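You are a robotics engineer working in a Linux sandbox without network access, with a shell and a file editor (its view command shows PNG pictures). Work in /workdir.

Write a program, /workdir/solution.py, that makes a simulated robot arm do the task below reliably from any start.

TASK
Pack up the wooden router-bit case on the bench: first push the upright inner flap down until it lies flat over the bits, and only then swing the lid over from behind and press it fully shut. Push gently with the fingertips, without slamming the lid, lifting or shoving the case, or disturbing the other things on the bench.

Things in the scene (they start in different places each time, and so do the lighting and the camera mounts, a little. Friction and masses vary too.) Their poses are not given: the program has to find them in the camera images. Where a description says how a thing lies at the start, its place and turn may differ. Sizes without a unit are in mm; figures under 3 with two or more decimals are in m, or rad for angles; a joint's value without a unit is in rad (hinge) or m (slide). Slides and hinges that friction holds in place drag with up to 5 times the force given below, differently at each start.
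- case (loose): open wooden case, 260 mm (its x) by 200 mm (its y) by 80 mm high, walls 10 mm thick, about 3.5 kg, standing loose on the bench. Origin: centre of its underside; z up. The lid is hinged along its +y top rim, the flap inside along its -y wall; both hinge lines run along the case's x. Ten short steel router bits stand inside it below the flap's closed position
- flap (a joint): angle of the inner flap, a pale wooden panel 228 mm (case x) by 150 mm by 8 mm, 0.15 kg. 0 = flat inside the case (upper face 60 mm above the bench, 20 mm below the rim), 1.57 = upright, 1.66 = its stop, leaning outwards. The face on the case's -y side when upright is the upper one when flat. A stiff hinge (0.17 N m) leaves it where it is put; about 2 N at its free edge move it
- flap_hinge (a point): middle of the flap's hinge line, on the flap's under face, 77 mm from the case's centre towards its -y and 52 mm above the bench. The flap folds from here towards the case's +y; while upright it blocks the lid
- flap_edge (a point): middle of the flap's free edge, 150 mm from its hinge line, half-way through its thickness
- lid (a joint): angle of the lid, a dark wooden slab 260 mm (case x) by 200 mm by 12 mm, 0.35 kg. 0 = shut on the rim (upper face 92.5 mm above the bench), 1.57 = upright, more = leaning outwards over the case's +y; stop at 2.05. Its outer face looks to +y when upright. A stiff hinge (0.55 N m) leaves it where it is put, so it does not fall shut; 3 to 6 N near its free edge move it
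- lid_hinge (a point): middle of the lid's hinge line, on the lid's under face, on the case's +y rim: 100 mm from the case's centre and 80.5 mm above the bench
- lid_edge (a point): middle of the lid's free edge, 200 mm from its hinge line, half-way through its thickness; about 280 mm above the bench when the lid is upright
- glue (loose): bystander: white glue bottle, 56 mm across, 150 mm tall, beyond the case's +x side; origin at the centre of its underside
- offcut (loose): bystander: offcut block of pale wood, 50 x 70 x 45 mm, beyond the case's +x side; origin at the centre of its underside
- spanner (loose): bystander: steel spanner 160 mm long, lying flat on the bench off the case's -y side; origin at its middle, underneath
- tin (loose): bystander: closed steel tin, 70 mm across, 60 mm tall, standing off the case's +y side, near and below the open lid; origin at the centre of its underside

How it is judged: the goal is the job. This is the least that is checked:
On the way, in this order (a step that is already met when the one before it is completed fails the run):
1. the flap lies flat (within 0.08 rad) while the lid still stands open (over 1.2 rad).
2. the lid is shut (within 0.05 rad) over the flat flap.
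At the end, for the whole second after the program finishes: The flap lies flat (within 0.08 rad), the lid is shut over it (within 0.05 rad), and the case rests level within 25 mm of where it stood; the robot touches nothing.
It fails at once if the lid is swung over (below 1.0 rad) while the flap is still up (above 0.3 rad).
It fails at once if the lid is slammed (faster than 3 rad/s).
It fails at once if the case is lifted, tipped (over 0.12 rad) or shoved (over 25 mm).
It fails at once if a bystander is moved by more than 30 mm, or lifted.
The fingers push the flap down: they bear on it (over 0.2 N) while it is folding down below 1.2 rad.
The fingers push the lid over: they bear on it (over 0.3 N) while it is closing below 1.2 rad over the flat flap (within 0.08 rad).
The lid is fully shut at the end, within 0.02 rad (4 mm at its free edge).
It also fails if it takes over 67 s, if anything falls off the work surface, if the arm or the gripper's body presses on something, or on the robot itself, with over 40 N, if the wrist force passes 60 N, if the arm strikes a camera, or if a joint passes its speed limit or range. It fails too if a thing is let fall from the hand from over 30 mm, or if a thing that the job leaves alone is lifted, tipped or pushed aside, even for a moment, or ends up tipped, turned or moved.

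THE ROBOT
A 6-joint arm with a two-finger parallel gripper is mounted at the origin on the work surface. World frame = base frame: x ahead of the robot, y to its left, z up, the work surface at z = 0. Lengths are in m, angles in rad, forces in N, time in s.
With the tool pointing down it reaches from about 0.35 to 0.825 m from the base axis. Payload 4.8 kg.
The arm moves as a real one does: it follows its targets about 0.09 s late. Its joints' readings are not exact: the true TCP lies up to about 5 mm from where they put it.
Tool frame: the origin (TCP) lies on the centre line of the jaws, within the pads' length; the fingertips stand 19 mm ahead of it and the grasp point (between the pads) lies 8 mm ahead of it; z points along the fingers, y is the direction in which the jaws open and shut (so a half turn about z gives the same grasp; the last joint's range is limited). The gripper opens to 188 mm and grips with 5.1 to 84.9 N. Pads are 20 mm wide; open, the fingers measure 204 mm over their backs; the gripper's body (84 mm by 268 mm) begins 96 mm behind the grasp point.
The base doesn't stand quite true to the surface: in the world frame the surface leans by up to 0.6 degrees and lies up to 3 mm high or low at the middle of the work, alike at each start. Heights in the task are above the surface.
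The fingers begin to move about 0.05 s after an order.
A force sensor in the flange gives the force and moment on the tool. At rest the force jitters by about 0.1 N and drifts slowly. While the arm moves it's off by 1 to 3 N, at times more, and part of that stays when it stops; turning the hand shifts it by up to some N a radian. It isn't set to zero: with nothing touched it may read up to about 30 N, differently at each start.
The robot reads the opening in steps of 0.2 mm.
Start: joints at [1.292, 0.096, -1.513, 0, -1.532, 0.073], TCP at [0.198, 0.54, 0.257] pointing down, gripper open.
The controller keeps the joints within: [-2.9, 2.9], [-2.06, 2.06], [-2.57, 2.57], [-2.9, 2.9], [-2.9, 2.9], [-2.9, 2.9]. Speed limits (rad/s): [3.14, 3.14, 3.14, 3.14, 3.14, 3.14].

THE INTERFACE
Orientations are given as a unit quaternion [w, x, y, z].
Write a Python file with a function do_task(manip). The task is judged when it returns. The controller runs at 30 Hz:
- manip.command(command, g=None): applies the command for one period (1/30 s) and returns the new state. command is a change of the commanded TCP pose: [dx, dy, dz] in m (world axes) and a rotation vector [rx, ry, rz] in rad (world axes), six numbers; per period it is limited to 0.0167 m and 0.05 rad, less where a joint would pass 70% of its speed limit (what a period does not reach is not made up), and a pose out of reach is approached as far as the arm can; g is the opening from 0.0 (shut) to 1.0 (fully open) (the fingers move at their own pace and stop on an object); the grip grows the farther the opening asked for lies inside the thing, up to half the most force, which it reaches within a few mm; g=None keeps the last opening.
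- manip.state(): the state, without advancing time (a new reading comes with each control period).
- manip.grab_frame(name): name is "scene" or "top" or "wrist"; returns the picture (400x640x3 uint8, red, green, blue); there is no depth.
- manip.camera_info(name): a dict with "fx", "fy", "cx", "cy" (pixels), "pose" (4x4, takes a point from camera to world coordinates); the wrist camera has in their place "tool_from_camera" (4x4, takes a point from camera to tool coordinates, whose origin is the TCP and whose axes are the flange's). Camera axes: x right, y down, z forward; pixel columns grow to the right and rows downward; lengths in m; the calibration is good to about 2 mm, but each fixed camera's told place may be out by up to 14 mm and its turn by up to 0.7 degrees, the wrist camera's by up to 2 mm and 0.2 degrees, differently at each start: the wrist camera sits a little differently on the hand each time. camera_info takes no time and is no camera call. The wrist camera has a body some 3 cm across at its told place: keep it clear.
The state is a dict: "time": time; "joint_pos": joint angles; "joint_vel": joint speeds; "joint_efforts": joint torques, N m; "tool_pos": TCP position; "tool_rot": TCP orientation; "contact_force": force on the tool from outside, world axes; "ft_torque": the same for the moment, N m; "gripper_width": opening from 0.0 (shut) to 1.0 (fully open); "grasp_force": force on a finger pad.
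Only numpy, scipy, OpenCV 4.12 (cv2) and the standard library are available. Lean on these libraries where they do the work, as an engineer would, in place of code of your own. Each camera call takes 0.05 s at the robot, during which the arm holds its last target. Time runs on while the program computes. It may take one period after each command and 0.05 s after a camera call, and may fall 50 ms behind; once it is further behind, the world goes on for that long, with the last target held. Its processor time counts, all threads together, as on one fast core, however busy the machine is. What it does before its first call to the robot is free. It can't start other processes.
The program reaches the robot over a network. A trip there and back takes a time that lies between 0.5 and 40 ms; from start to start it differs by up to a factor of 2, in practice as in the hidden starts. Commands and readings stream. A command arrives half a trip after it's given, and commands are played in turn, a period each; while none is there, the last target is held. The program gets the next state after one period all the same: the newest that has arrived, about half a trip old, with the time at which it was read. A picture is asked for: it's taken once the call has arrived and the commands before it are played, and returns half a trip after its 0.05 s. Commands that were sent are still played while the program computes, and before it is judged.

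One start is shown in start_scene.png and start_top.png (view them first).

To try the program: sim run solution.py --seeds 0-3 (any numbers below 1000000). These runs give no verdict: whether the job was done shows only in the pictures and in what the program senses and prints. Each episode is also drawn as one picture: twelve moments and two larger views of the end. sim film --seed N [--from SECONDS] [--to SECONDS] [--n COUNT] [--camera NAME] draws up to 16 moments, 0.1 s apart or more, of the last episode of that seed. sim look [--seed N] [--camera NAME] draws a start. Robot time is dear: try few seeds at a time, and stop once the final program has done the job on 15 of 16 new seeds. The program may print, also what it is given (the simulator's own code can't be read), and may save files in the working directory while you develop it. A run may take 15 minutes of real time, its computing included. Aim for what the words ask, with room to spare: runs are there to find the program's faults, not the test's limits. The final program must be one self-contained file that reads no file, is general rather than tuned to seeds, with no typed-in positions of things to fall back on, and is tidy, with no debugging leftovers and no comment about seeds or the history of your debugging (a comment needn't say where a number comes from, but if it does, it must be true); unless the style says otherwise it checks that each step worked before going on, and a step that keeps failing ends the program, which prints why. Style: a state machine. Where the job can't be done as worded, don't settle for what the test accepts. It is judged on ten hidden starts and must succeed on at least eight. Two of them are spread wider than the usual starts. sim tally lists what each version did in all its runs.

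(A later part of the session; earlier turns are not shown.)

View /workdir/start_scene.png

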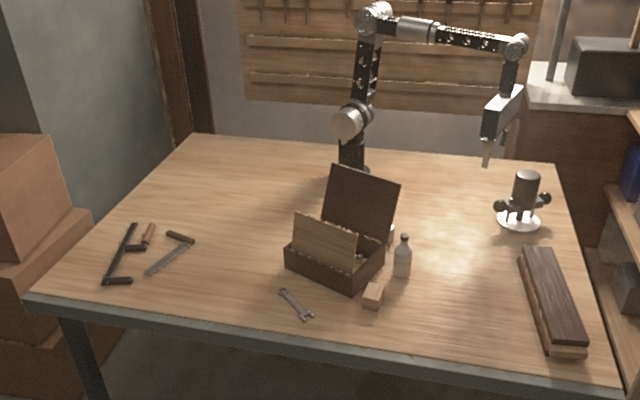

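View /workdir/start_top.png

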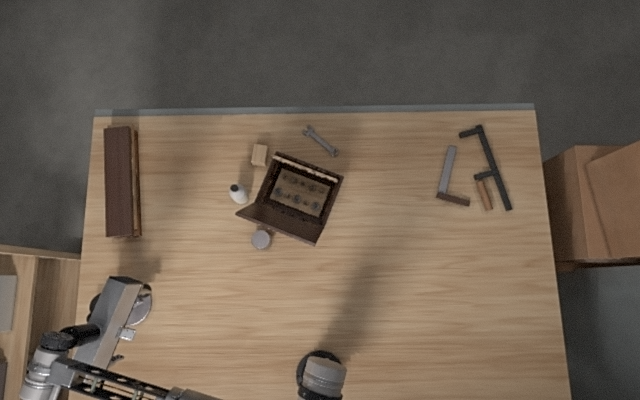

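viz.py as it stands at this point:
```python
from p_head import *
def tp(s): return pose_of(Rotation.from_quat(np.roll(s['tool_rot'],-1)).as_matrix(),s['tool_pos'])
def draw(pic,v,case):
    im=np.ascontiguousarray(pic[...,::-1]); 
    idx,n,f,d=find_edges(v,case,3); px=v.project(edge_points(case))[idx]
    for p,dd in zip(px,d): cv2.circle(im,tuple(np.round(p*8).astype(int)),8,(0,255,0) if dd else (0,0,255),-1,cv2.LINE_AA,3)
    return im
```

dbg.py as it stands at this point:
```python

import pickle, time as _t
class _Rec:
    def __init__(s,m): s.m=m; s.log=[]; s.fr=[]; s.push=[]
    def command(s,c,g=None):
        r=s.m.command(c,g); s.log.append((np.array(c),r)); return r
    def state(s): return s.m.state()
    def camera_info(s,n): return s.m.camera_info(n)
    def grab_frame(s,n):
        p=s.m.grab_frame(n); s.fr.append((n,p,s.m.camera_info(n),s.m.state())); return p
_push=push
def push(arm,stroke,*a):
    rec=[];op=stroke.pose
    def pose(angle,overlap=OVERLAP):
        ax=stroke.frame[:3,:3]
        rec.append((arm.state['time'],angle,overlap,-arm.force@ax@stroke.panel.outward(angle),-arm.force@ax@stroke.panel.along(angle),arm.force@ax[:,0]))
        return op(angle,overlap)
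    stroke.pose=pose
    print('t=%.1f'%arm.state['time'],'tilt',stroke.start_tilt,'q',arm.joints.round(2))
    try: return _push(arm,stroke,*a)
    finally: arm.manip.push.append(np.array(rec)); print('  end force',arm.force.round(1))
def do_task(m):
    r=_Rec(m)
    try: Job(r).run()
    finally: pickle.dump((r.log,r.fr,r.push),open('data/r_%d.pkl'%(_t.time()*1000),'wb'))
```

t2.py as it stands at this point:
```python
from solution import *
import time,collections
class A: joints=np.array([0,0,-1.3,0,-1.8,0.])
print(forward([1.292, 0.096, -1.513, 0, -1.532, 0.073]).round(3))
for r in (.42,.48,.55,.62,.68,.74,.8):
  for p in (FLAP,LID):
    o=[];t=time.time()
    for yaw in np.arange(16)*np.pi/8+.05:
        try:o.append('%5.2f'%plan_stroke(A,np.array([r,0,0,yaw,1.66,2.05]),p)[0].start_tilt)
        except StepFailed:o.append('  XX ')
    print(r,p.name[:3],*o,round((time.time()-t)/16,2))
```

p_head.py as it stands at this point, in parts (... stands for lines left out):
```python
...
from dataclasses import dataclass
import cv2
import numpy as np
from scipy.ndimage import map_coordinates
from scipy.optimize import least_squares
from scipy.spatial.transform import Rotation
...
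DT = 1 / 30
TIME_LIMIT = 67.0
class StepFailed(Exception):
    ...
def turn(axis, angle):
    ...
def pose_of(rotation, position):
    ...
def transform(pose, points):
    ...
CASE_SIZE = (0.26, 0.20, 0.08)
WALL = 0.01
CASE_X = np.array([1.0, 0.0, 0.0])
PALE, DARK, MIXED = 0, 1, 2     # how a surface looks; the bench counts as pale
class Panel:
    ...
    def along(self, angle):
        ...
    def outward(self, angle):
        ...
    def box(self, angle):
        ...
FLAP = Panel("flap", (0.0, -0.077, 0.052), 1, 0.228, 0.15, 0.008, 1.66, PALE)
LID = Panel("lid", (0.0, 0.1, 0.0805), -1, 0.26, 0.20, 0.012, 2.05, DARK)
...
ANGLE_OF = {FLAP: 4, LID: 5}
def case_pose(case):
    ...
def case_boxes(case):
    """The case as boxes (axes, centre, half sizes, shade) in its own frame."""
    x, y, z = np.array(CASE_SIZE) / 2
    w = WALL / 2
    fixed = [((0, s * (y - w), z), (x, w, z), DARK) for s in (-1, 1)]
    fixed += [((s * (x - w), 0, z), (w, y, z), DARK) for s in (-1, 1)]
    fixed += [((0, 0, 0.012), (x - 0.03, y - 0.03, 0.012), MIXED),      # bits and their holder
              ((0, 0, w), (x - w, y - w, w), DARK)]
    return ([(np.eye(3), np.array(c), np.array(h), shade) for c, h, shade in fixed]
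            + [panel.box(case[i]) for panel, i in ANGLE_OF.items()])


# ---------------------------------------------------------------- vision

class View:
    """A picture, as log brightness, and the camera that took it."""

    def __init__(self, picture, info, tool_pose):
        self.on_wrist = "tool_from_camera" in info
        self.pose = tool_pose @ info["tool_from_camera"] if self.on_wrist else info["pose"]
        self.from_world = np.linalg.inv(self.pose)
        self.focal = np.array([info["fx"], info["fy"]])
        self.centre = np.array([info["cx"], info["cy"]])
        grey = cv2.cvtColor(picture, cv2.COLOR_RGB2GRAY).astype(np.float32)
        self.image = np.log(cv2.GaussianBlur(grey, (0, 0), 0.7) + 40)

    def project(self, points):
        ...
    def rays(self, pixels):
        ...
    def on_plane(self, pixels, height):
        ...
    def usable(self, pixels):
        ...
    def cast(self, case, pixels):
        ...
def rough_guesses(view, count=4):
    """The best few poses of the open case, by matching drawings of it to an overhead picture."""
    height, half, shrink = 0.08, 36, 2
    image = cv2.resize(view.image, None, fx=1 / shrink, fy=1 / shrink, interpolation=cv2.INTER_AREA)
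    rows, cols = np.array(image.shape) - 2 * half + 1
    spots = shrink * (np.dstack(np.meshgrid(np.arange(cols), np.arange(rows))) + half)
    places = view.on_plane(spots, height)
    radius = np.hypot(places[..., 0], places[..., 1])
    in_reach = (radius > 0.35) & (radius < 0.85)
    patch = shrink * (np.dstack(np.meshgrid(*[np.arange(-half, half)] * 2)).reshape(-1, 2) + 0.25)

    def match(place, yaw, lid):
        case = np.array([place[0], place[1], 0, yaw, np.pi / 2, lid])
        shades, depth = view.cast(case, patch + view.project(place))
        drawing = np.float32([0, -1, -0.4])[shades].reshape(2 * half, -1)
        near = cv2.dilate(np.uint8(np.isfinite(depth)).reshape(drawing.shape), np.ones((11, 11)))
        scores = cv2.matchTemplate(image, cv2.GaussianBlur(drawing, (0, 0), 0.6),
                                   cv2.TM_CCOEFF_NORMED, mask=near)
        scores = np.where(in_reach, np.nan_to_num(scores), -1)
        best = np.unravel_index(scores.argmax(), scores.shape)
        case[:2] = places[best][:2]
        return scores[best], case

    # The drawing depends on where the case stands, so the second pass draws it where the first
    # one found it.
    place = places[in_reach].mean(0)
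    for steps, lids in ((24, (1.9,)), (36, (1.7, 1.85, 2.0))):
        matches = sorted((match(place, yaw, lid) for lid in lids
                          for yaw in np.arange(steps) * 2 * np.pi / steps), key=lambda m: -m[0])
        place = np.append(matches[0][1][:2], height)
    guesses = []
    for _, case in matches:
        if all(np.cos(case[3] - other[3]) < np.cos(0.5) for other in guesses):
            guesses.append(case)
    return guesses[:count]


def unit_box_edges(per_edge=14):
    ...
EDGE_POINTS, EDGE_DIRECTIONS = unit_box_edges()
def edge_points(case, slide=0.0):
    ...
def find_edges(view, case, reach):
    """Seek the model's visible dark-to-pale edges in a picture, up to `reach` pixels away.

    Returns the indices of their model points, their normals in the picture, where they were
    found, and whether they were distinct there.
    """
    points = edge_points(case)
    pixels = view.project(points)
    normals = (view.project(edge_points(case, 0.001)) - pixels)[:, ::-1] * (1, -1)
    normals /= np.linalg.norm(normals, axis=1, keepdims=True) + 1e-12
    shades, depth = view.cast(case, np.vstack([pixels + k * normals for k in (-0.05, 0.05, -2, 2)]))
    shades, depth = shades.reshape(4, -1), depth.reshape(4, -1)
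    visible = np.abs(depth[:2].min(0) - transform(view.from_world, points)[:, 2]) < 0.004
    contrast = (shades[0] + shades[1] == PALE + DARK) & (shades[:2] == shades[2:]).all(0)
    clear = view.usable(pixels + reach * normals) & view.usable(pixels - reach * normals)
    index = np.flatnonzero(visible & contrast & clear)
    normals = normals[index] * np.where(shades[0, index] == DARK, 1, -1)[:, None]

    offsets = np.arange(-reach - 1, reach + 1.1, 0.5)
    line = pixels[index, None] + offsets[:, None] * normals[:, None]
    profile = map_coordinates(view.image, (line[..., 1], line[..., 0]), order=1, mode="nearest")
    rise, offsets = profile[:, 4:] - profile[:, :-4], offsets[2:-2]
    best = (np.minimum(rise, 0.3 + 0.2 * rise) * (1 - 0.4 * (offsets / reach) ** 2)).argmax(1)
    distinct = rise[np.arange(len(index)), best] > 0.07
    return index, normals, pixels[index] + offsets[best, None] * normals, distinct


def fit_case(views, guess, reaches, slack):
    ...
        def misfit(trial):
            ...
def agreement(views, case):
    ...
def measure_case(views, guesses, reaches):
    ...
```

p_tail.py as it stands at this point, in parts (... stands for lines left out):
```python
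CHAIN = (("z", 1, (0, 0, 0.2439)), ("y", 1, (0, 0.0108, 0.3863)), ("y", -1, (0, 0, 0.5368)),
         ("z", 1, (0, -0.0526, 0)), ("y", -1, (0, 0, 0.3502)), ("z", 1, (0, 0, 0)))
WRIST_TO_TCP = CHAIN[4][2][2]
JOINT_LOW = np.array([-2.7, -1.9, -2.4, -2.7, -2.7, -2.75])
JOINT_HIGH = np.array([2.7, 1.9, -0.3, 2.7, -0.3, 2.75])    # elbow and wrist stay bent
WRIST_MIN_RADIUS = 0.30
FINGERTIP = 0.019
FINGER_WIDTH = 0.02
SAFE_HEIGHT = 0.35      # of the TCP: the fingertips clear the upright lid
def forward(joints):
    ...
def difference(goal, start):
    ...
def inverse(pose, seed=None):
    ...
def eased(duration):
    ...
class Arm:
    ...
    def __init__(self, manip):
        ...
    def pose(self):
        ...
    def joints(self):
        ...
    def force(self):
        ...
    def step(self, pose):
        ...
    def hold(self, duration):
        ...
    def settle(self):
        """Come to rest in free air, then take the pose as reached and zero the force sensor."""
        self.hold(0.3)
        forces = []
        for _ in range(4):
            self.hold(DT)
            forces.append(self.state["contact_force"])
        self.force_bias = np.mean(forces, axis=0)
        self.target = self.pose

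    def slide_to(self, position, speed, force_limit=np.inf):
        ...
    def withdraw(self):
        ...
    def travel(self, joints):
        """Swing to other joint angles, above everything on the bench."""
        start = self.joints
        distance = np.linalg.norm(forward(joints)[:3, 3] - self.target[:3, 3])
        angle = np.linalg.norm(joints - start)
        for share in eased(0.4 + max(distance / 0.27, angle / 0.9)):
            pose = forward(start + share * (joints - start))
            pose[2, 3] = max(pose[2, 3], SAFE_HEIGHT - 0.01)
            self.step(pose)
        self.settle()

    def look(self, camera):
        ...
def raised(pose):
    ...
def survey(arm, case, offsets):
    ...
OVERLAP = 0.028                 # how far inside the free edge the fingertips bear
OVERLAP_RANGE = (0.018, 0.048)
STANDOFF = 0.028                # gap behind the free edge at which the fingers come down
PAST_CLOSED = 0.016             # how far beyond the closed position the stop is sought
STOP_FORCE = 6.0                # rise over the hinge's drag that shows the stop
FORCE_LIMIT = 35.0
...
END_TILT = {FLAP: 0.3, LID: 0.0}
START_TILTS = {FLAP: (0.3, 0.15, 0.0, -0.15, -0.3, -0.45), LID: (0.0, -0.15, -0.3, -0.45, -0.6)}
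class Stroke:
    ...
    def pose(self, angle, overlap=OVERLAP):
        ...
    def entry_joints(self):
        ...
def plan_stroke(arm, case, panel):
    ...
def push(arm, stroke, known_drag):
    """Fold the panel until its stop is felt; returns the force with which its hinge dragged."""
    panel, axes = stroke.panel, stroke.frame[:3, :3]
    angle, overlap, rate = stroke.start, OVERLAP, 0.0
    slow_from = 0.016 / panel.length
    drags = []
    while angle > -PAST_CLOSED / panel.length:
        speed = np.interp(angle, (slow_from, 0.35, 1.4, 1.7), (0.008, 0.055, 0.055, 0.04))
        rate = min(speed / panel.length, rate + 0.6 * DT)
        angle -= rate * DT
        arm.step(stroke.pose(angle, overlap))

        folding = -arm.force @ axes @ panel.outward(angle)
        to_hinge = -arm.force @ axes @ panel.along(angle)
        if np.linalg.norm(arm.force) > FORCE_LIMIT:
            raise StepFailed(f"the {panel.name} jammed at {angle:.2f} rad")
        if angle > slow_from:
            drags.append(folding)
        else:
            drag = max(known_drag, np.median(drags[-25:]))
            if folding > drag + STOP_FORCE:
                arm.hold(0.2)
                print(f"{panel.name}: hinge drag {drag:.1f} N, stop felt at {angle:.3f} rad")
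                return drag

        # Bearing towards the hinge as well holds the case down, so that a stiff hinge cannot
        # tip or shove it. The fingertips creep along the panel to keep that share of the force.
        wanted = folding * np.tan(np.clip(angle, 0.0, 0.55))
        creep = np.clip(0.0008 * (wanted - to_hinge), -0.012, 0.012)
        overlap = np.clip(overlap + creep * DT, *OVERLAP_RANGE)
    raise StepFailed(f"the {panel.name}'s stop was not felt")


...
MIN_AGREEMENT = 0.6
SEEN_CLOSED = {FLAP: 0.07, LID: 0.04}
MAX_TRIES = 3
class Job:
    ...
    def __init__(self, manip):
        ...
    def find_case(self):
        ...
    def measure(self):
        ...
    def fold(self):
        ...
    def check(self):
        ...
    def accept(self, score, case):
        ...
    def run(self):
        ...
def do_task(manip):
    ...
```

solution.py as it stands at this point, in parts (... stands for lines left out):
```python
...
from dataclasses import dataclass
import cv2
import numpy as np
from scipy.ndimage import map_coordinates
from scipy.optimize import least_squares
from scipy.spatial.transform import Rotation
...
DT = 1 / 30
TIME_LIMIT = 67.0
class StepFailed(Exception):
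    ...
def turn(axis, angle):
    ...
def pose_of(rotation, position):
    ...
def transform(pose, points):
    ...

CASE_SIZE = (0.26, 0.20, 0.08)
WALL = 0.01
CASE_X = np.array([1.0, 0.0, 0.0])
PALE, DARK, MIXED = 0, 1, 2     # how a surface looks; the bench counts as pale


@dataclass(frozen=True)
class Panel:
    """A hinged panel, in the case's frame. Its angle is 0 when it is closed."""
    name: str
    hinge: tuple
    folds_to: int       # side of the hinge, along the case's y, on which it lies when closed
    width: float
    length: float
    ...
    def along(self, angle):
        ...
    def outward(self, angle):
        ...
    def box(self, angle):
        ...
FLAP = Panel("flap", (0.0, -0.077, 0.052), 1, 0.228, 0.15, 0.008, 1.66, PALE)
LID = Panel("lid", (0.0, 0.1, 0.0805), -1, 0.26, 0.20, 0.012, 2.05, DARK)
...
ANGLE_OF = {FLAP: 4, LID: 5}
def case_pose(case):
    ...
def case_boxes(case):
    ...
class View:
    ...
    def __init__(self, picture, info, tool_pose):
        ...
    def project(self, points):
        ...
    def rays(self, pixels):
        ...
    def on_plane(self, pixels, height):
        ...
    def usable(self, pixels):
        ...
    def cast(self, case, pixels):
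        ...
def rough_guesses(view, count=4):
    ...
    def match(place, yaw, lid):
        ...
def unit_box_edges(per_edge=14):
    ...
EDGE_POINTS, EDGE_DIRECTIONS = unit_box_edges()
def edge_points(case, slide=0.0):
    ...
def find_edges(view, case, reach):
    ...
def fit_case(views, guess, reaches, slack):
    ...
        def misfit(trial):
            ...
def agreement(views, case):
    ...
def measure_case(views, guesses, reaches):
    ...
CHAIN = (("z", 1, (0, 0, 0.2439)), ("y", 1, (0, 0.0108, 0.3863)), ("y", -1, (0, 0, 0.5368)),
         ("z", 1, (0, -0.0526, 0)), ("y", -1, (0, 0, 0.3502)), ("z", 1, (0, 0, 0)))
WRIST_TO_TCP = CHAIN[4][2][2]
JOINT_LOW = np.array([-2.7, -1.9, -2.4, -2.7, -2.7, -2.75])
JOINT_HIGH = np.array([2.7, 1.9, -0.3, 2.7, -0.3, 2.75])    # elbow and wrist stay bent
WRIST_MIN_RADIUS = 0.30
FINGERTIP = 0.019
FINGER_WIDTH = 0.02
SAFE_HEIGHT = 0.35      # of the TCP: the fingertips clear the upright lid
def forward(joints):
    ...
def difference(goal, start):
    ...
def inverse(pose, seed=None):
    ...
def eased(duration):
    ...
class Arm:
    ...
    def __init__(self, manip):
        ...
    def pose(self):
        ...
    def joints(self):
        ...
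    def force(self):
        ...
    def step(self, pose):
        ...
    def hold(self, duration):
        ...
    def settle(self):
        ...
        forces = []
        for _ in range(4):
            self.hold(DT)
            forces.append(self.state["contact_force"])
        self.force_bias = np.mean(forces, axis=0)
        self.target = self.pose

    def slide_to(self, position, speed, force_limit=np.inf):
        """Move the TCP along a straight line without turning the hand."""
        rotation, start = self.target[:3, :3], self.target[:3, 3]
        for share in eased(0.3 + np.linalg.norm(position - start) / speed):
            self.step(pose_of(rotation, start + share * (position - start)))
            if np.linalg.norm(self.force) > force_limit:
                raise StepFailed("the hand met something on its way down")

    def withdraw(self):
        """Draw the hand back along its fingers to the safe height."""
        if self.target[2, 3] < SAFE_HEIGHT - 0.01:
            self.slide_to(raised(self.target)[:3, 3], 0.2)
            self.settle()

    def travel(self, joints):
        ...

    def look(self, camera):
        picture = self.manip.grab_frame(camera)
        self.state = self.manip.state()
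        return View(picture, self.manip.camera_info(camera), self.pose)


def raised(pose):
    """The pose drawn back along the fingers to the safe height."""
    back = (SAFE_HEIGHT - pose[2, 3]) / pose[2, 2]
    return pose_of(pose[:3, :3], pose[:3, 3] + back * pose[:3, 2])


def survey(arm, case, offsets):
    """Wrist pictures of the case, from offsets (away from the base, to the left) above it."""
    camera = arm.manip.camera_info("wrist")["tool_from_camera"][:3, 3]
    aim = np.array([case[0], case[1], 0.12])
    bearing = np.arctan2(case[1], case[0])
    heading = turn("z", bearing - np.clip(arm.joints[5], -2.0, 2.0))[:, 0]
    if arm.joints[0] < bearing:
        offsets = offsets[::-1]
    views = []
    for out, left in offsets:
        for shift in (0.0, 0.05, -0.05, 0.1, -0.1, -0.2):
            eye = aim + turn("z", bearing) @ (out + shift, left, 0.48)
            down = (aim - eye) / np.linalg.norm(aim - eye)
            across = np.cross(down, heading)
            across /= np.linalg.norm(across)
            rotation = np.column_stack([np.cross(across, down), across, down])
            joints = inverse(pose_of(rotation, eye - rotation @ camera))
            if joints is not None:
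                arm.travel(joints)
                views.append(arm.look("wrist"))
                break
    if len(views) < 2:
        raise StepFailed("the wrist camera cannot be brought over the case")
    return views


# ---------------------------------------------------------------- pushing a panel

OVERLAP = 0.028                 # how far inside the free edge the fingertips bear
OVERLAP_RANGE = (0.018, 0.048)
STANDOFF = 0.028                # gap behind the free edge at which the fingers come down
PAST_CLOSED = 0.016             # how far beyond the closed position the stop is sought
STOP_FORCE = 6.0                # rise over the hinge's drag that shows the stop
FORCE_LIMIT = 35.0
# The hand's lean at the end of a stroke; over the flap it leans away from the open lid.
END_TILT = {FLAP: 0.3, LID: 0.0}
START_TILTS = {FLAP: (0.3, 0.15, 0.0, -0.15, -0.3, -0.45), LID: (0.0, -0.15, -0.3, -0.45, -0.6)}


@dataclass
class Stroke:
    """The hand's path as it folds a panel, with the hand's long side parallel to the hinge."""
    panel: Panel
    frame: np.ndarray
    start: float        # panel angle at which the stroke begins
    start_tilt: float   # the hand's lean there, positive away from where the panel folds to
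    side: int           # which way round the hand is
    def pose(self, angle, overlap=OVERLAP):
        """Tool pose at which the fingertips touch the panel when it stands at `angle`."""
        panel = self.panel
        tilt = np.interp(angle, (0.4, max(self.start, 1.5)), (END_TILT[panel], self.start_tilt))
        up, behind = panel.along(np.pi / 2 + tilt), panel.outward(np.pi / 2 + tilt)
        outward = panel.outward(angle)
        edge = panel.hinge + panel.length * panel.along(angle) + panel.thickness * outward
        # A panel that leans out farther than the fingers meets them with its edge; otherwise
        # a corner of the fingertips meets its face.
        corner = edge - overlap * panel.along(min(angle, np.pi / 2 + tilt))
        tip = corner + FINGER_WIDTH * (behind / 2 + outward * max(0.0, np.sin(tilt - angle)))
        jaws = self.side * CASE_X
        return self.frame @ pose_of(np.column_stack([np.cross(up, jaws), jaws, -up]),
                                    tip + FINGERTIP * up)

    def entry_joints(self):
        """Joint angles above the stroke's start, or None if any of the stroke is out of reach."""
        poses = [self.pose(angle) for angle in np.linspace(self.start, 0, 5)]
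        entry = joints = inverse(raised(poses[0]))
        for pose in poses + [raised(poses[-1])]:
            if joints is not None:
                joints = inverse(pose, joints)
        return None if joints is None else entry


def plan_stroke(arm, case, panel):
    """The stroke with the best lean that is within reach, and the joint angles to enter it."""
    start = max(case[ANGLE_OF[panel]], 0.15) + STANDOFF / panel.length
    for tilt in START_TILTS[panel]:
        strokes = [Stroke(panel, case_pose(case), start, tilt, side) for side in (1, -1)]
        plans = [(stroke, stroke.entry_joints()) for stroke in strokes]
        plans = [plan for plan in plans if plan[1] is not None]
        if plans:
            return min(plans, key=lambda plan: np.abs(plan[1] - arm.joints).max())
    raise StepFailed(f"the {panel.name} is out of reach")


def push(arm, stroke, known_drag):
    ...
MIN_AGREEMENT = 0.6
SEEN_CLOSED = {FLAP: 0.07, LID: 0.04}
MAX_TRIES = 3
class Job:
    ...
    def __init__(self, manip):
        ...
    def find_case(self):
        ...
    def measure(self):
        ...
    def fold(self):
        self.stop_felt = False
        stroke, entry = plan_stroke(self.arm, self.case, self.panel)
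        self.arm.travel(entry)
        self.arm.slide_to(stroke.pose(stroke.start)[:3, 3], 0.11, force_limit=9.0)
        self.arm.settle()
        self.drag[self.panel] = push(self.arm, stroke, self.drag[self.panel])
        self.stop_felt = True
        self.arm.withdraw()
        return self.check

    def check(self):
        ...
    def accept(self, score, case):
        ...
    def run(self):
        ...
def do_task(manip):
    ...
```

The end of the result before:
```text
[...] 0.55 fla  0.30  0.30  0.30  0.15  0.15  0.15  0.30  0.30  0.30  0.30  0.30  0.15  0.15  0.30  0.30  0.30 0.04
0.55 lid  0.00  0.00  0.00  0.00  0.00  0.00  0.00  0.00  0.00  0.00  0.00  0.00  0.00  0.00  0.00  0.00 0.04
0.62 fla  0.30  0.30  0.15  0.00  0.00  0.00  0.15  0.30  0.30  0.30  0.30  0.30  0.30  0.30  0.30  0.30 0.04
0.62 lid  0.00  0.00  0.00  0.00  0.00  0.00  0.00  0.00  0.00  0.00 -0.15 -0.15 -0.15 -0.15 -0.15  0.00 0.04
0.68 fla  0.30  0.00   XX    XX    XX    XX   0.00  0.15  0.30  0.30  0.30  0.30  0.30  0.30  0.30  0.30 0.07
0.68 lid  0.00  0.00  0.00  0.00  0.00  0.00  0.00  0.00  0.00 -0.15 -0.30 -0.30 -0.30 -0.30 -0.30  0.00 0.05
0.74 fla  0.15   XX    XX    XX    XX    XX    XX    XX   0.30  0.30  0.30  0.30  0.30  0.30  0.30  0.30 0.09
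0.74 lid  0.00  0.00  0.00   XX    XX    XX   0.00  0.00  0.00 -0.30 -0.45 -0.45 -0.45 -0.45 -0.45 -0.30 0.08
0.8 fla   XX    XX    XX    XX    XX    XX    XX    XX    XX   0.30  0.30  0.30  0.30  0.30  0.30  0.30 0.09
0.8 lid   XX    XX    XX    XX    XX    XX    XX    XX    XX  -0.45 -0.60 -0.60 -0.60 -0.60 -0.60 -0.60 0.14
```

```bash
cd /workdir; python3 - <<'E'
s=open('p_tail.py').read()
def rep(a,b):
    global s
    assert s.count(a)==1,a
    s=s.replace(a,b)
rep('''        """Draw the hand back along its fingers to the safe height."""
        if self.target[2, 3] < SAFE_HEIGHT - 0.01:
            self.slide_to(raised(self.target)[:3, 3], 0.2)
            self.settle()
''','''        """Take the hand up to the safe height."""
        if self.target[2, 3] < SAFE_HEIGHT - 0.01:
            self.slide(way_out(self.target), 0.2)
            self.settle()
''')
a=s.index("    def slide_to");b=s.index("            if np.linalg.norm(self.force) > force_limit")
s=s[:a]+'''    def slide(self, poses, speed, force_limit=np.inf):
        """Move the TCP through the places of the poses without turning the hand."""
        places = np.array([pose[:3, 3] for pose in [self.target] + poses])
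        travelled = np.append(0, np.linalg.norm(np.diff(places, axis=0), axis=1).cumsum())
        for share in eased(0.3 + travelled[-1] / speed):
            place = [np.interp(share * travelled[-1], travelled, axis) for axis in places.T]
            self.step(pose_of(self.target[:3, :3], place))
'''+s[b:]
a=s.index("def raised");b=s.index("def survey")
s=s[:a]+'''def way_out(pose):
    """Two poses: drawn back along the fingers, clear of a panel, and then at the safe height."""
    back = pose[:3, 3] - 0.055 * pose[:3, 2]
    return [pose_of(pose[:3, :3], back),
            pose_of(pose[:3, :3], (back[0], back[1], max(back[2], SAFE_HEIGHT)))]


'''+s[b:]
a=s.index("# The hand's lean at the end");b=s.index("@dataclass\nclass Stroke")
s=s[:a]+'''# The hand's lean at the start and at the end of a stroke, positive away from where the panel
# folds to, in order of preference. The later ones serve at the limits of the arm's reach.
TILTS = {FLAP: [(start, end) for end in (0.3, 0.1) for start in (0.3, 0.15, 0, -0.15, -0.3, -0.45)],
         LID: [(start, end) for end in (0, 0.3) for start in (0, -0.15, -0.3, -0.45, -0.6)]}


'''+s[b:]
rep("    start_tilt: float   # the hand's lean there, positive away from where the panel folds to\n    side: int           # which way round the hand is","    tilts: tuple\n    side: int           # 1 with the wrist camera towards the case's +y, -1 the other way round")
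rep("(END_TILT[panel], self.start_tilt)","self.tilts[::-1]")
rep('''        entry = joints = inverse(raised(poses[0]))
        for pose in poses + [raised(poses[-1])]:''','''        entry = joints = inverse(way_out(poses[0])[-1])
        for pose in poses + way_out(poses[-1]):''')
rep('''    for tilt in START_TILTS[panel]:
        strokes = [Stroke(panel, case_pose(case), start, tilt, side) for side in (1, -1)]
''','''    for tilts in TILTS[panel]:
        # Over the flap, the camera may only face the open lid if the hand leans well away.
        sides = (-1,) if panel is FLAP and tilts[1] < 0.3 else (1, -1)
        strokes = [Stroke(panel, case_pose(case), start, tilts, side) for side in sides]
''')
rep('''        self.arm.slide_to(stroke.pose(stroke.start)[:3, 3], 0.11, force_limit=9.0)
''','''        first = stroke.pose(stroke.start)
        self.arm.slide([way_out(first)[0], first], 0.11, force_limit=9.0)
''')
open('p_tail.py','w').write(s)
E
sed -i 's/stroke.start_tilt/stroke.tilts,stroke.side/' dbg.py; sed -i "s/'%5.2f'%plan/'%5.2f,%.1f'%plan/; s/start_tilt/tilts/; s/  XX /    XX   /" t2.py
cat > mk.sh <<'E'
cat p_head.py p_tail.py > solution.py; cat solution.py dbg.py > dev.py
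E
sh mk.sh; python3 t2.py; sim run dev.py --seeds 0-1
```

```text
[[ 0.345  0.939  0.     0.198]
 [ 0.939 -0.345  0.001  0.54 ]
 [ 0.001 -0.    -1.     0.258]
 [ 0.     0.     0.     1.   ]]
0.42 fla  0.30,0.3  0.30,0.3  0.30,0.3  0.30,0.3  0.30,0.3  0.30,0.3  0.30,0.3  0.30,0.3  0.30,0.3  0.30,0.3  0.15,0.3 -0.15,0.3 -0.15,0.3  0.00,0.3  0.30,0.3  0.30,0.3 0.04
0.42 lid  0.00,0.0  0.00,0.0 -0.15,0.0 -0.45,0.0 -0.45,0.0 -0.30,0.0  0.00,0.0  0.00,0.0  0.00,0.0  0.00,0.0  0.00,0.0  0.00,0.0  0.00,0.0  0.00,0.0  0.00,0.0  0.00,0.0 0.04
0.48 fla  0.30,0.3  0.30,0.3  0.30,0.3  0.30,0.3  0.30,0.3  0.30,0.3  0.30,0.3  0.30,0.3  0.30,0.3  0.30,0.3  0.30,0.3  0.15,0.3  0.00,0.3  0.15,0.3  0.30,0.3  0.30,0.3 0.04
0.48 lid  0.00,0.0  0.00,0.0  0.00,0.0 -0.15,0.0 -0.30,0.0 -0.15,0.0  0.00,0.0  0.00,0.0  0.00,0.0  0.00,0.0  0.00,0.0  0.00,0.0  0.00,0.0  0.00,0.0  0.00,0.0  0.00,0.0 0.04
0.55 fla  0.30,0.3  0.30,0.3  0.30,0.3  0.30,0.3  0.15,0.3  0.30,0.3  0.30,0.3  0.30,0.3  0.30,0.3  0.30,0.3  0.30,0.3  0.30,0.3  0.15,0.3  0.30,0.3  0.30,0.3  0.30,0.3 0.04
0.55 lid  0.00,0.0  0.00,0.0  0.00,0.0  0.00,0.0  0.00,0.0  0.00,0.0  0.00,0.0  0.00,0.0  0.00,0.0  0.00,0.0  0.00,0.0  0.00,0.0  0.00,0.0  0.00,0.0  0.00,0.0  0.00,0.0 0.04
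0.62 fla  0.30,0.3  0.30,0.3  0.15,0.3  0.00,0.3  0.00,0.3  0.00,0.3  0.15,0.3  0.30,0.3  0.30,0.3  0.30,0.3  0.30,0.3  0.30,0.3  0.30,0.3  0.30,0.3  0.30,0.3  0.30,0.3 0.04
0.62 lid  0.00,0.0  0.00,0.0  0.00,0.0  0.00,0.0  0.00,0.0  0.00,0.0  0.00,0.0  0.00,0.0  0.00,0.0  0.00,0.0 -0.15,0.0 -0.15,0.0 -0.30,0.0 -0.15,0.0 -0.15,0.0  0.00,0.0 0.04
0.68 fla  0.30,0.3  0.15,0.3  0.00,0.3 -0.15,0.3 -0.15,0.3 -0.15,0.3  0.00,0.3  0.30,0.3  0.30,0.3  0.30,0.3  0.30,0.3  0.30,0.3  0.30,0.3  0.30,0.3  0.30,0.3  0.30,0.3 0.05
0.68 lid  0.00,0.0  0.00,0.0  0.00,0.0  0.00,0.0  0.00,0.0  0.00,0.0  0.00,0.0  0.00,0.0  0.00,0.0 -0.15,0.0 -0.30,0.0 -0.30,0.0 -0.30,0.0 -0.30,0.0 -0.30,0.0  0.00,0.0 0.05
0.74 fla  0.30,0.3 -0.15,0.3 -0.30,0.1 -0.30,0.1 -0.30,0.1 -0.30,0.1 -0.15,0.1 -0.15,0.3  0.30,0.3  0.30,0.3  0.30,0.3  0.30,0.3  0.30,0.3  0.30,0.3  0.30,0.3  0.30,0.3 0.09
0.74 lid  0.00,0.0  0.00,0.0  0.00,0.0  0.00,0.3  0.00,0.3  0.00,0.3  0.00,0.0  0.00,0.0  0.00,0.0 -0.30,0.0 -0.45,0.0 -0.45,0.0 -0.45,0.0 -0.45,0.0 -0.45,0.0 -0.30,0.0 0.09
0.8 fla     XX        XX        XX        XX        XX        XX        XX        XX    -0.45,0.3  0.30,0.3  0.30,0.3  0.30,0.3  0.30,0.3  0.30,0.3  0.30,0.3  0.30,0.3 0.1
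0.8 lid -0.45,0.3  0.00,0.3  0.00,0.3  0.00,0.3  0.00,0.3  0.00,0.3  0.00,0.3  0.00,0.3     XX    -0.60,0.0 -0.60,0.0 -0.60,0.0 -0.60,0.0 -0.60,0.0 -0.60,0.0 -0.60,0.0 0.18
seed 0: ran (50.25 s, 2.2 s of it while the program computed)
  peaks (forces smoothed over 0.04 s; joint_speed as a share of its limit): {'wrist_N': 12.02, 'joint_speed': 0.27}
  printed:
    case at (0.656, -0.047, -0.000), yaw 0.65, flap 1.358, lid 1.844, 96% of its edges seen
    t=15.3 tilt (0.15, 0.3) -1 q [-0.16  0.62 -0.97  0.1  -1.65  0.76]
    flap: hinge drag 3.1 N, stop felt at -0.024 rad
      end force [ -2.1  -2.1 -10.9]
    case at (0.657, -0.046, -0.002), yaw 0.65, flap 0.043, lid 1.853, 97% of its edges seen
    t=32.0 tilt (0, 0) -1 q [ 0.29  0.02 -1.61 -0.   -1.51  1.21]
    lid: hinge drag 3.8 N, stop felt at 0.001 rad
      end force [ -0.3  -3.2 -11.5]
    case at (0.657, -0.046, -0.000), yaw 0.65, flap 0.043, lid -0.019, 96% of its edges seen
    the case is packed
seed 1: ran (50.88 s, 2.1 s of it while the program computed)
  peaks (forces smoothed over 0.04 s; joint_speed as a share of its limit): {'wrist_N': 12.86, 'joint_speed': 0.22}
  printed:
    case at (0.575, 0.160, 0.000), yaw 1.48, flap 1.399, lid 1.791, 85% of its edges seen
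    t=14.1 tilt (0.15, 0.3) -1 q [ 0.25  0.56 -1.07  0.05 -1.66  0.34]
    flap: hinge drag 6.0 N, stop felt at -0.048 rad
      end force [ -0.7  -1.8 -13.5]
    case at (0.576, 0.161, 0.000), yaw 1.49, flap 0.020, lid 1.795, 97% of its edges seen
    t=32.4 tilt (0, 0) -1 q [ 0.53 -0.31 -1.89 -0.   -1.55  0.61]
    lid: hinge drag 3.3 N, stop felt at -0.005 rad
      end force [  1.8  -3.2 -11.4]
    case at (0.576, 0.161, 0.001), yaw 1.48, flap 0.020, lid -0.006, 91% of its edges seen
    the case is packed
seed 0 drawn, picture: /workdir/pics/film_3_0.png
seed 1 drawn, picture: /workdir/pics/film_3_1.png
2 run
```

```bash
cd /workdir; cat > show.py <<'E'
from solution import *
import pickle,glob,sys
n=int(sys.argv[1])
def tp(s): return pose_of(Rotation.from_quat(np.roll(s['tool_rot'],-1)).as_matrix(),s['tool_pos'])
rows=[]
for f in sorted(glob.glob('data/r_*'))[-n:]:
    log,fr,pu=pickle.load(open(f,'rb'));row=[]
    for p in pu[:2]:
        im=np.full((220,700,3),255,np.uint8)
        X=lambda t:(t-p[0,0])*60+10
        for v in range(-5,30,5): cv2.line(im,(0,180-v*6),(700,180-v*6),(0,0,0) if v==0 else (220,220,220))
        for col,k,c in((1,10,(150,150,150)),(2,500,(0,160,0)),(3,1,(0,0,255)),(4,1,(255,0,0)),(5,1,(0,200,230))):
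            cv2.polylines(im,[np.c_[X(p[:,0]),180-p[:,col]*k*6].astype(np.int32)],False,c,1,cv2.LINE_AA)
        row.append(im)
    while len(row)<2: row.append(np.zeros((220,700,3),np.uint8))
    rows.append(np.hstack(row))
cv2.imwrite('m1.png',np.vstack(rows))
E
python3 show.py 2; sim film --seed 0 --from 14 --to 43 --n 16
```

View /workdir/m1.png

View /workdir/pics/film_3_0.png

```text
picture: /workdir/pics/part_0_0.png
```

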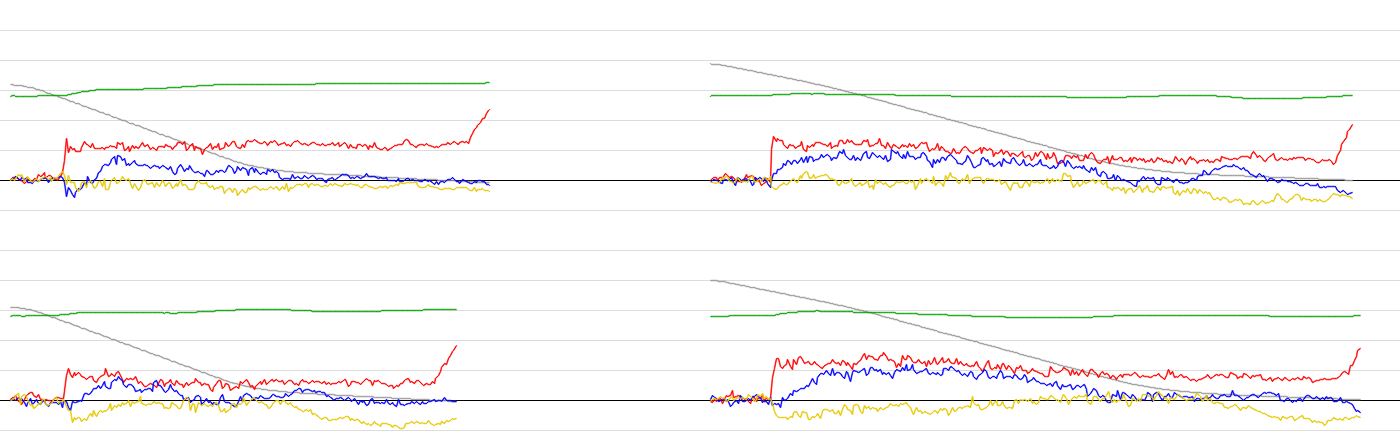

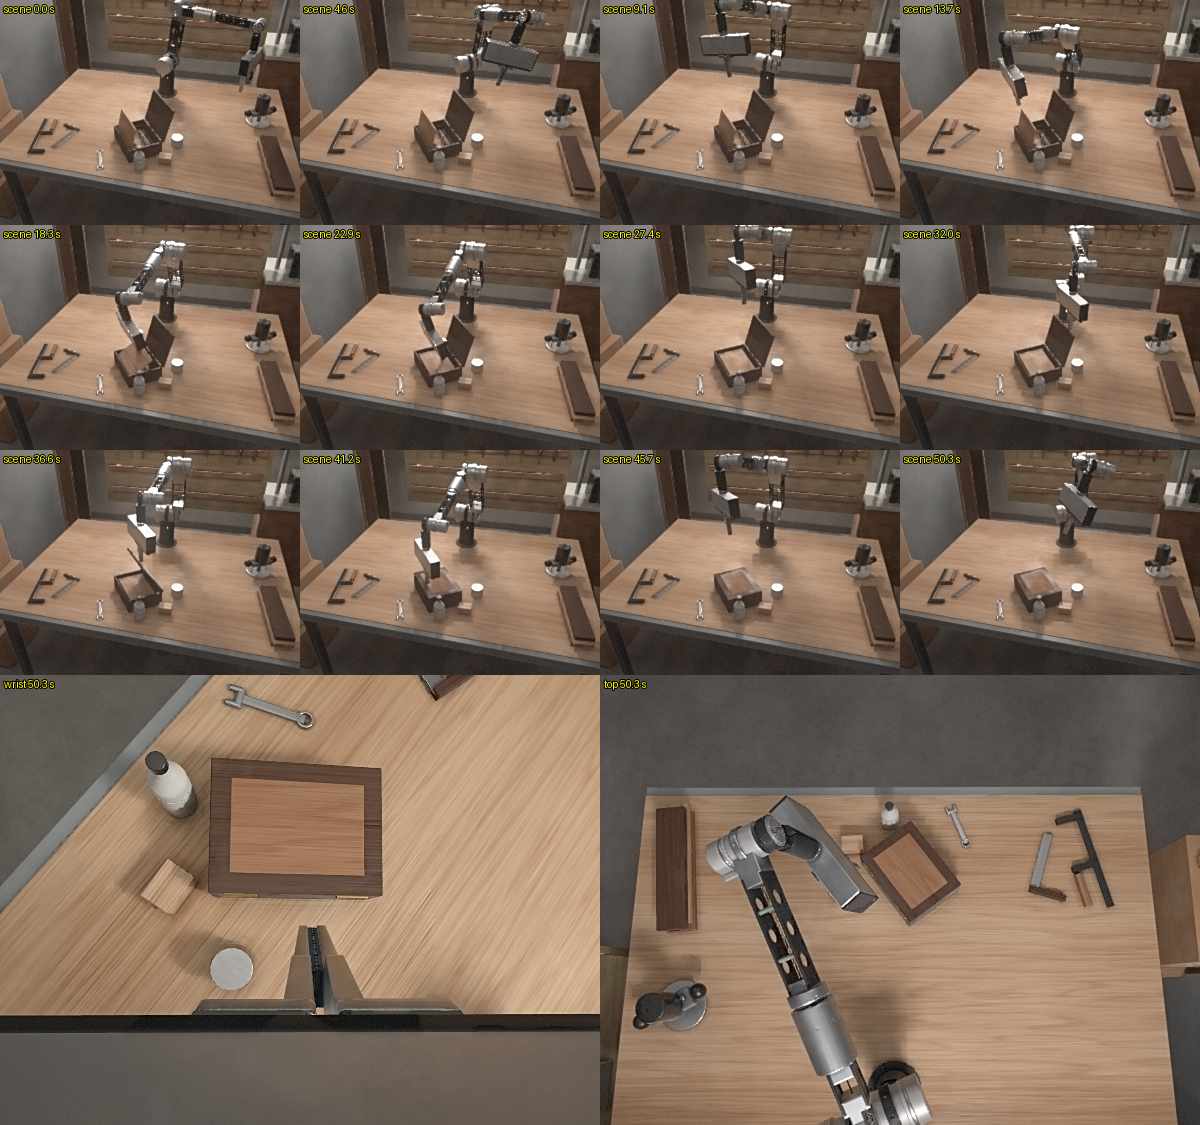

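```bash
cd /workdir; cat > t3.py <<'E'
from viz import *
import pickle,glob
o=[]
for f,c in zip(sorted(glob.glob('data/r_*')),([.576,.161,0,1.485,0,1.795],[.657,-.046,0,.65,0,1.85])):
    log,fr,pu=pickle.load(open(f,'rb'))
    W=fr[4:6];vs=[View(x[1],x[2],tp(x[3])) for x in W]
    a,c=measure_case(vs,[np.array(c)],(12,8,5,3));print(a,c)
    o.append(np.hstack([cv2.resize(draw(x[1],v,c)[:260,160:500],None,fx=2.4,fy=2.4) for x,v in zip(W,vs)]))
cv2.imwrite('m1.png',np.vstack(o))
E
python3 t3.py
```

View /workdir/m1.png

```text
0.9661538461538461 [5.75843234e-01 1.60549246e-01 1.32897603e-05 1.48592958e+00
 2.12460867e-02 1.79483391e+00]
0.9652509652509652 [ 6.56632482e-01 -4.63336935e-02 -1.65821566e-03  6.47539541e-01
  4.04796271e-02  1.85360624e+00]
```

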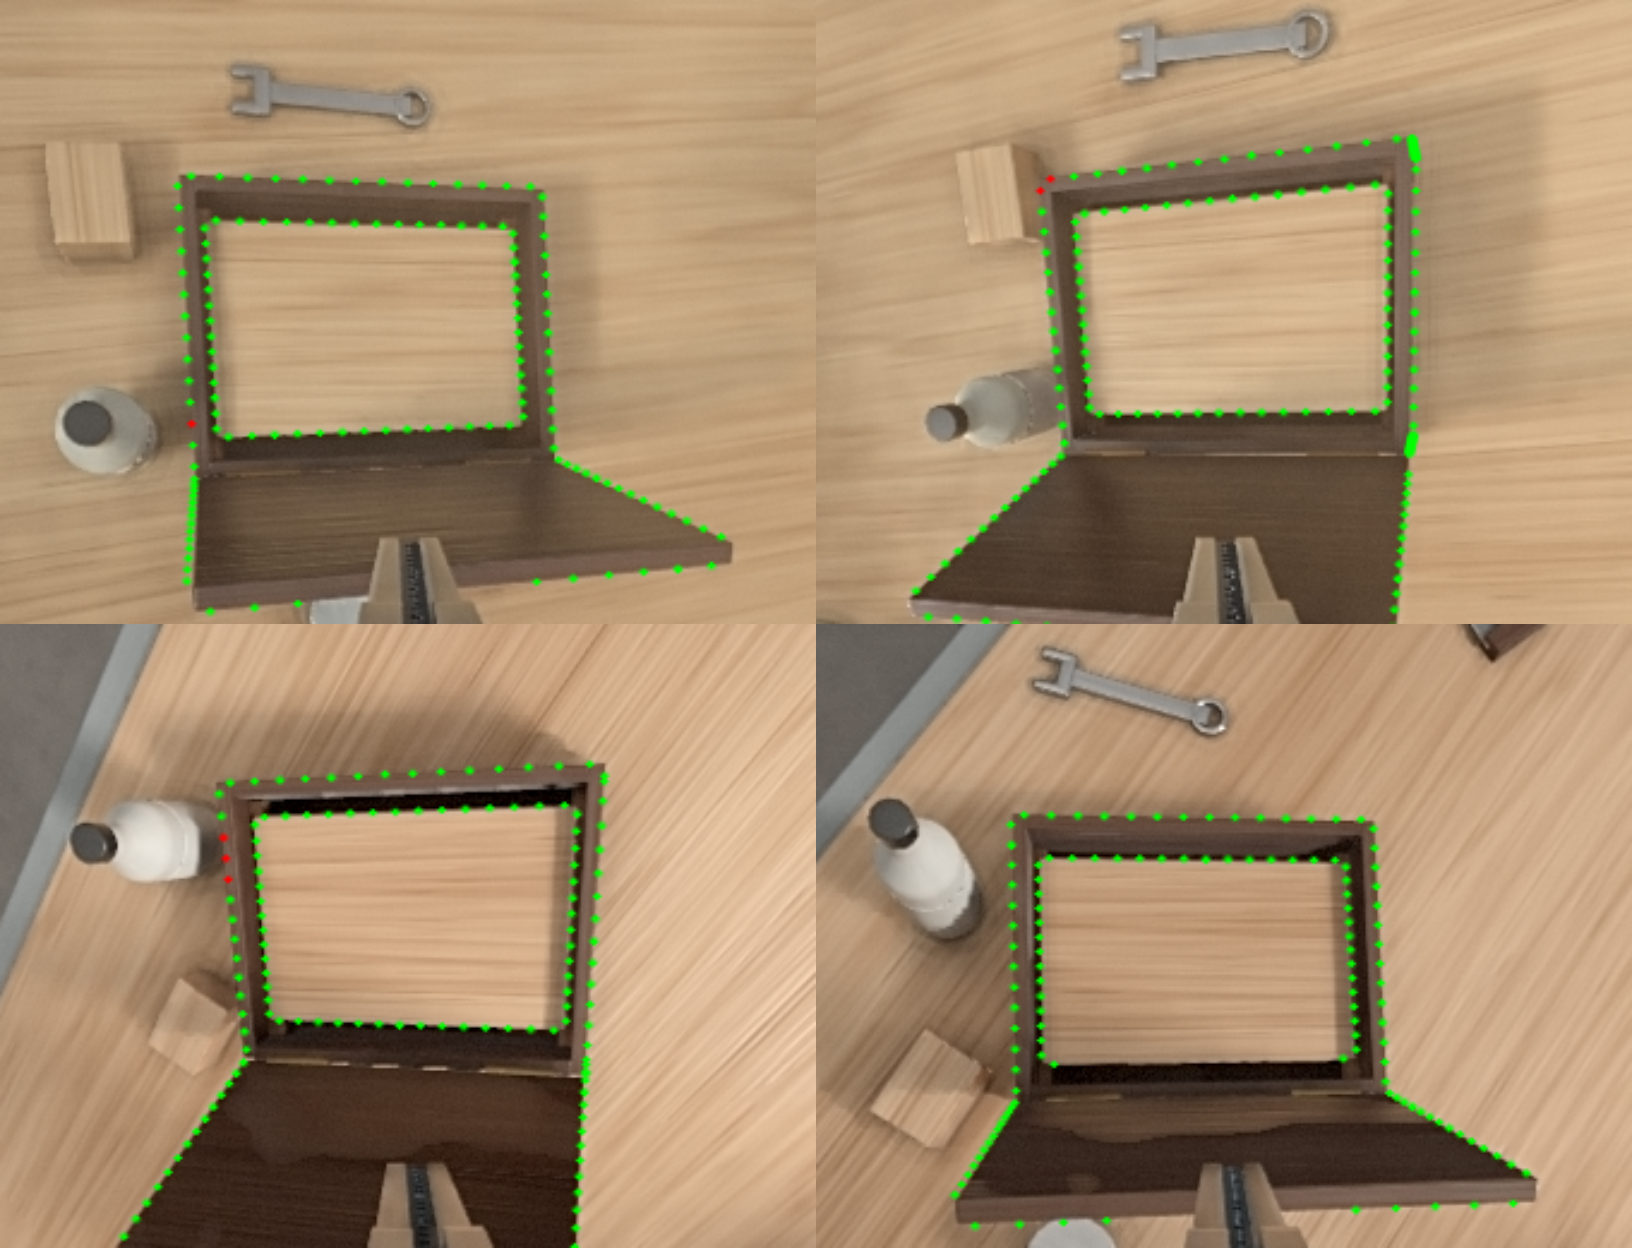

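```bash
cd /workdir; python3 - <<'E'
def rep(a,b):
    global s
    assert s.count(a)==1,a
    s=s.replace(a,b)
s=open('p_head.py').read()
rep("self.image = np.log(cv2.GaussianBlur(grey, (0, 0), 0.7) + 40)","self.image = cv2.GaussianBlur(grey, (0, 0), 0.7) + 40    # the offset tames noise in the dark")
rep("A picture, as log brightness, and","A grey picture and")
rep("    image = cv2.resize(view.image, None, fx=1 / shrink, fy=1 / shrink, interpolation=cv2.INTER_AREA)","    image = cv2.resize(np.log(view.image), None, fx=1 / shrink, fy=1 / shrink,\n                       interpolation=cv2.INTER_AREA)")
rep("    rise, offsets = profile","    profile /= profile.mean(1, keepdims=True)\n    rise, offsets = profile")
open('p_head.py','w').write(s)
s=open('p_tail.py').read()
a=s.index("def eased");b=s.index("class Arm")
s=s[:a]+'''def eased(cruise_time, ramp_time=0.4):
    """Shares of a move, one for each period, that start and end gently."""
    speeds = np.convolve(np.ones(int(cruise_time / DT) + 4), np.hanning(round(ramp_time / DT) + 2))
    return speeds[1:-1].cumsum() / speeds.sum()


'''+s[b:]
rep("eased(0.3 + travelled[-1] / speed)","eased(travelled[-1] / speed)")
rep("eased(0.4 + max(distance / 0.27, angle / 0.9))","eased(max(distance / 0.38, angle / 1.3))")
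rep("self.slide(way_out(self.target), 0.2)\n            self.settle()","self.slide(way_out(self.target), 0.28)\n            self.hold(0.2)")
rep("        self.hold(0.3)\n        forces","        self.hold(0.27)\n        forces")
rep("first], 0.11,","first], 0.13,")
rep("(slow_from, 0.35, 1.4, 1.7), (0.008, 0.055, 0.055, 0.04))","(slow_from, 0.25, 1.3, 1.7), (0.01, 0.065, 0.065, 0.04))")
rep("slow_from = 0.016 /","slow_from = 0.014 /")
open('p_tail.py','w').write(s)
E
sh mk.sh; python3 t3.py; sim run dev.py --seeds 6,8,9,11; python3 show.py 4
```

View /workdir/m1.png

```text
0.9692307692307692 [5.75759145e-01 1.60421768e-01 3.29732344e-04 1.48535328e+00
 8.66729701e-03 1.79416608e+00]
0.9691119691119691 [ 6.56541489e-01 -4.62909567e-02 -1.21431080e-03  6.47580508e-01
  1.94249899e-02  1.85195928e+00]
seed 6: ran (42.18 s, 2.11 s of it while the program computed)
  peaks (forces smoothed over 0.04 s; joint_speed as a share of its limit): {'wrist_N': 14.64, 'joint_speed': 0.29}
  printed:
    case at (0.494, 0.086, 0.001), yaw 3.99, flap 1.335, lid 1.696, 80% of its edges seen
    t=13.1 tilt (0.3, 0.3) -1 q [ 0.65 -0.33 -2.09 -0.3  -1.33 -1.7 ]
    flap: hinge drag 2.9 N, stop felt at -0.027 rad
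      end force [  1.8  -2.8 -11. ]
    case at (0.496, 0.088, 0.002), yaw 3.99, flap -0.012, lid 1.695, 89% of its edges seen
    t=27.1 tilt (0, 0) -1 q [ 0.02  0.23 -1.35  0.   -1.56 -2.4 ]
    lid: hinge drag 4.1 N, stop felt at -0.018 rad
      end force [  4.1   1.9 -13.6]
    case at (0.498, 0.087, -0.002), yaw 4.00, flap -0.012, lid 0.034, 83% of its edges seen
    the case is packed
seed 8: ran (43.13 s, 2.04 s of it while the program computed)
  peaks (forces smoothed over 0.04 s; joint_speed as a share of its limit): {'wrist_N': 16.03, 'joint_speed': 0.25}
  printed:
    case at (0.527, 0.171, 0.002), yaw 5.02, flap 1.362, lid 1.753, 99% of its edges seen
    t=12.5 tilt (0.3, 0.3) 1 q [ 0.43 -0.49 -2.17 -0.04 -1.16  0.13]
    flap: hinge drag 4.8 N, stop felt at -0.040 rad
      end force [  6.1  -2.  -14. ]
    case at (0.526, 0.171, 0.002), yaw 5.02, flap 0.007, lid 1.765, 99% of its edges seen
    t=27.6 tilt (0, 0) 1 q [ 0.37  0.55 -0.95  0.   -1.64  0.06]
    lid: hinge drag 4.4 N, stop felt at -0.019 rad
      end force [  0.4   1.5 -12.7]
    case at (0.526, 0.172, 0.002), yaw 5.03, flap 0.007, lid -0.002, 99% of its edges seen
    the case is packed
seed 9: ran (45.26 s, 2.1 s of it while the program computed)
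  peaks (forces smoothed over 0.04 s; joint_speed as a share of its limit): {'wrist_N': 15.37, 'joint_speed': 0.29}
  printed:
    case at (0.650, -0.056, -0.001), yaw 3.11, flap 1.552, lid 1.990, 91% of its edges seen
    t=13.4 tilt (0.3, 0.3) -1 q [ 0.31  0.39 -1.36 -0.28 -1.5  -1.19]
    flap: hinge drag 7.0 N, stop felt at -0.081 rad
      end force [  0.5  -2.9 -15.9]
    case at (0.653, -0.053, 0.001), yaw 3.11, flap -0.006, lid 1.985, 98% of its edges seen
    t=28.9 tilt (0, 0) -1 q [-0.35  0.44 -1.14  0.   -1.56 -1.88]
    lid: hinge drag 4.0 N, stop felt at -0.022 rad
      end force [  1.5  -0.1 -12.5]
    case at (0.654, -0.052, 0.001), yaw 3.11, flap -0.006, lid 0.014, 96% of its edges seen
    the case is packed
seed 11: ran (42.83 s, 2.23 s of it while the program computed)
  peaks (forces smoothed over 0.04 s; joint_speed as a share of its limit): {'wrist_N': 12.37, 'joint_speed': 0.25}
  printed:
    case at (0.643, -0.130, -0.002), yaw 2.55, flap 1.366, lid 1.819, 85% of its edges seen
    t=13.5 tilt (0.3, 0.3) -1 q [ 0.1   0.61 -1.06 -0.23 -1.67 -0.87]
    flap: hinge drag 3.6 N, stop felt at -0.024 rad
      end force [  1.2  -3.  -11.7]
    case at (0.646, -0.131, -0.001), yaw 2.55, flap -0.021, lid 1.822, 97% of its edges seen
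    t=27.4 tilt (0, 0) -1 q [-0.44  0.19 -1.42  0.   -1.53 -1.41]
    lid: hinge drag 3.8 N, stop felt at -0.011 rad
      end force [  0.7   0.6 -12. ]
    case at (0.647, -0.131, -0.003), yaw 2.56, flap -0.021, lid 0.006, 81% of its edges seen
    the case is packed
seed 6 drawn, picture: /workdir/pics/film_7_6.png
seed 8 drawn, picture: /workdir/pics/film_7_8.png
seed 9 drawn, picture: /workdir/pics/film_7_9.png
seed 11 drawn, picture: /workdir/pics/film_7_11.png
4 run
```

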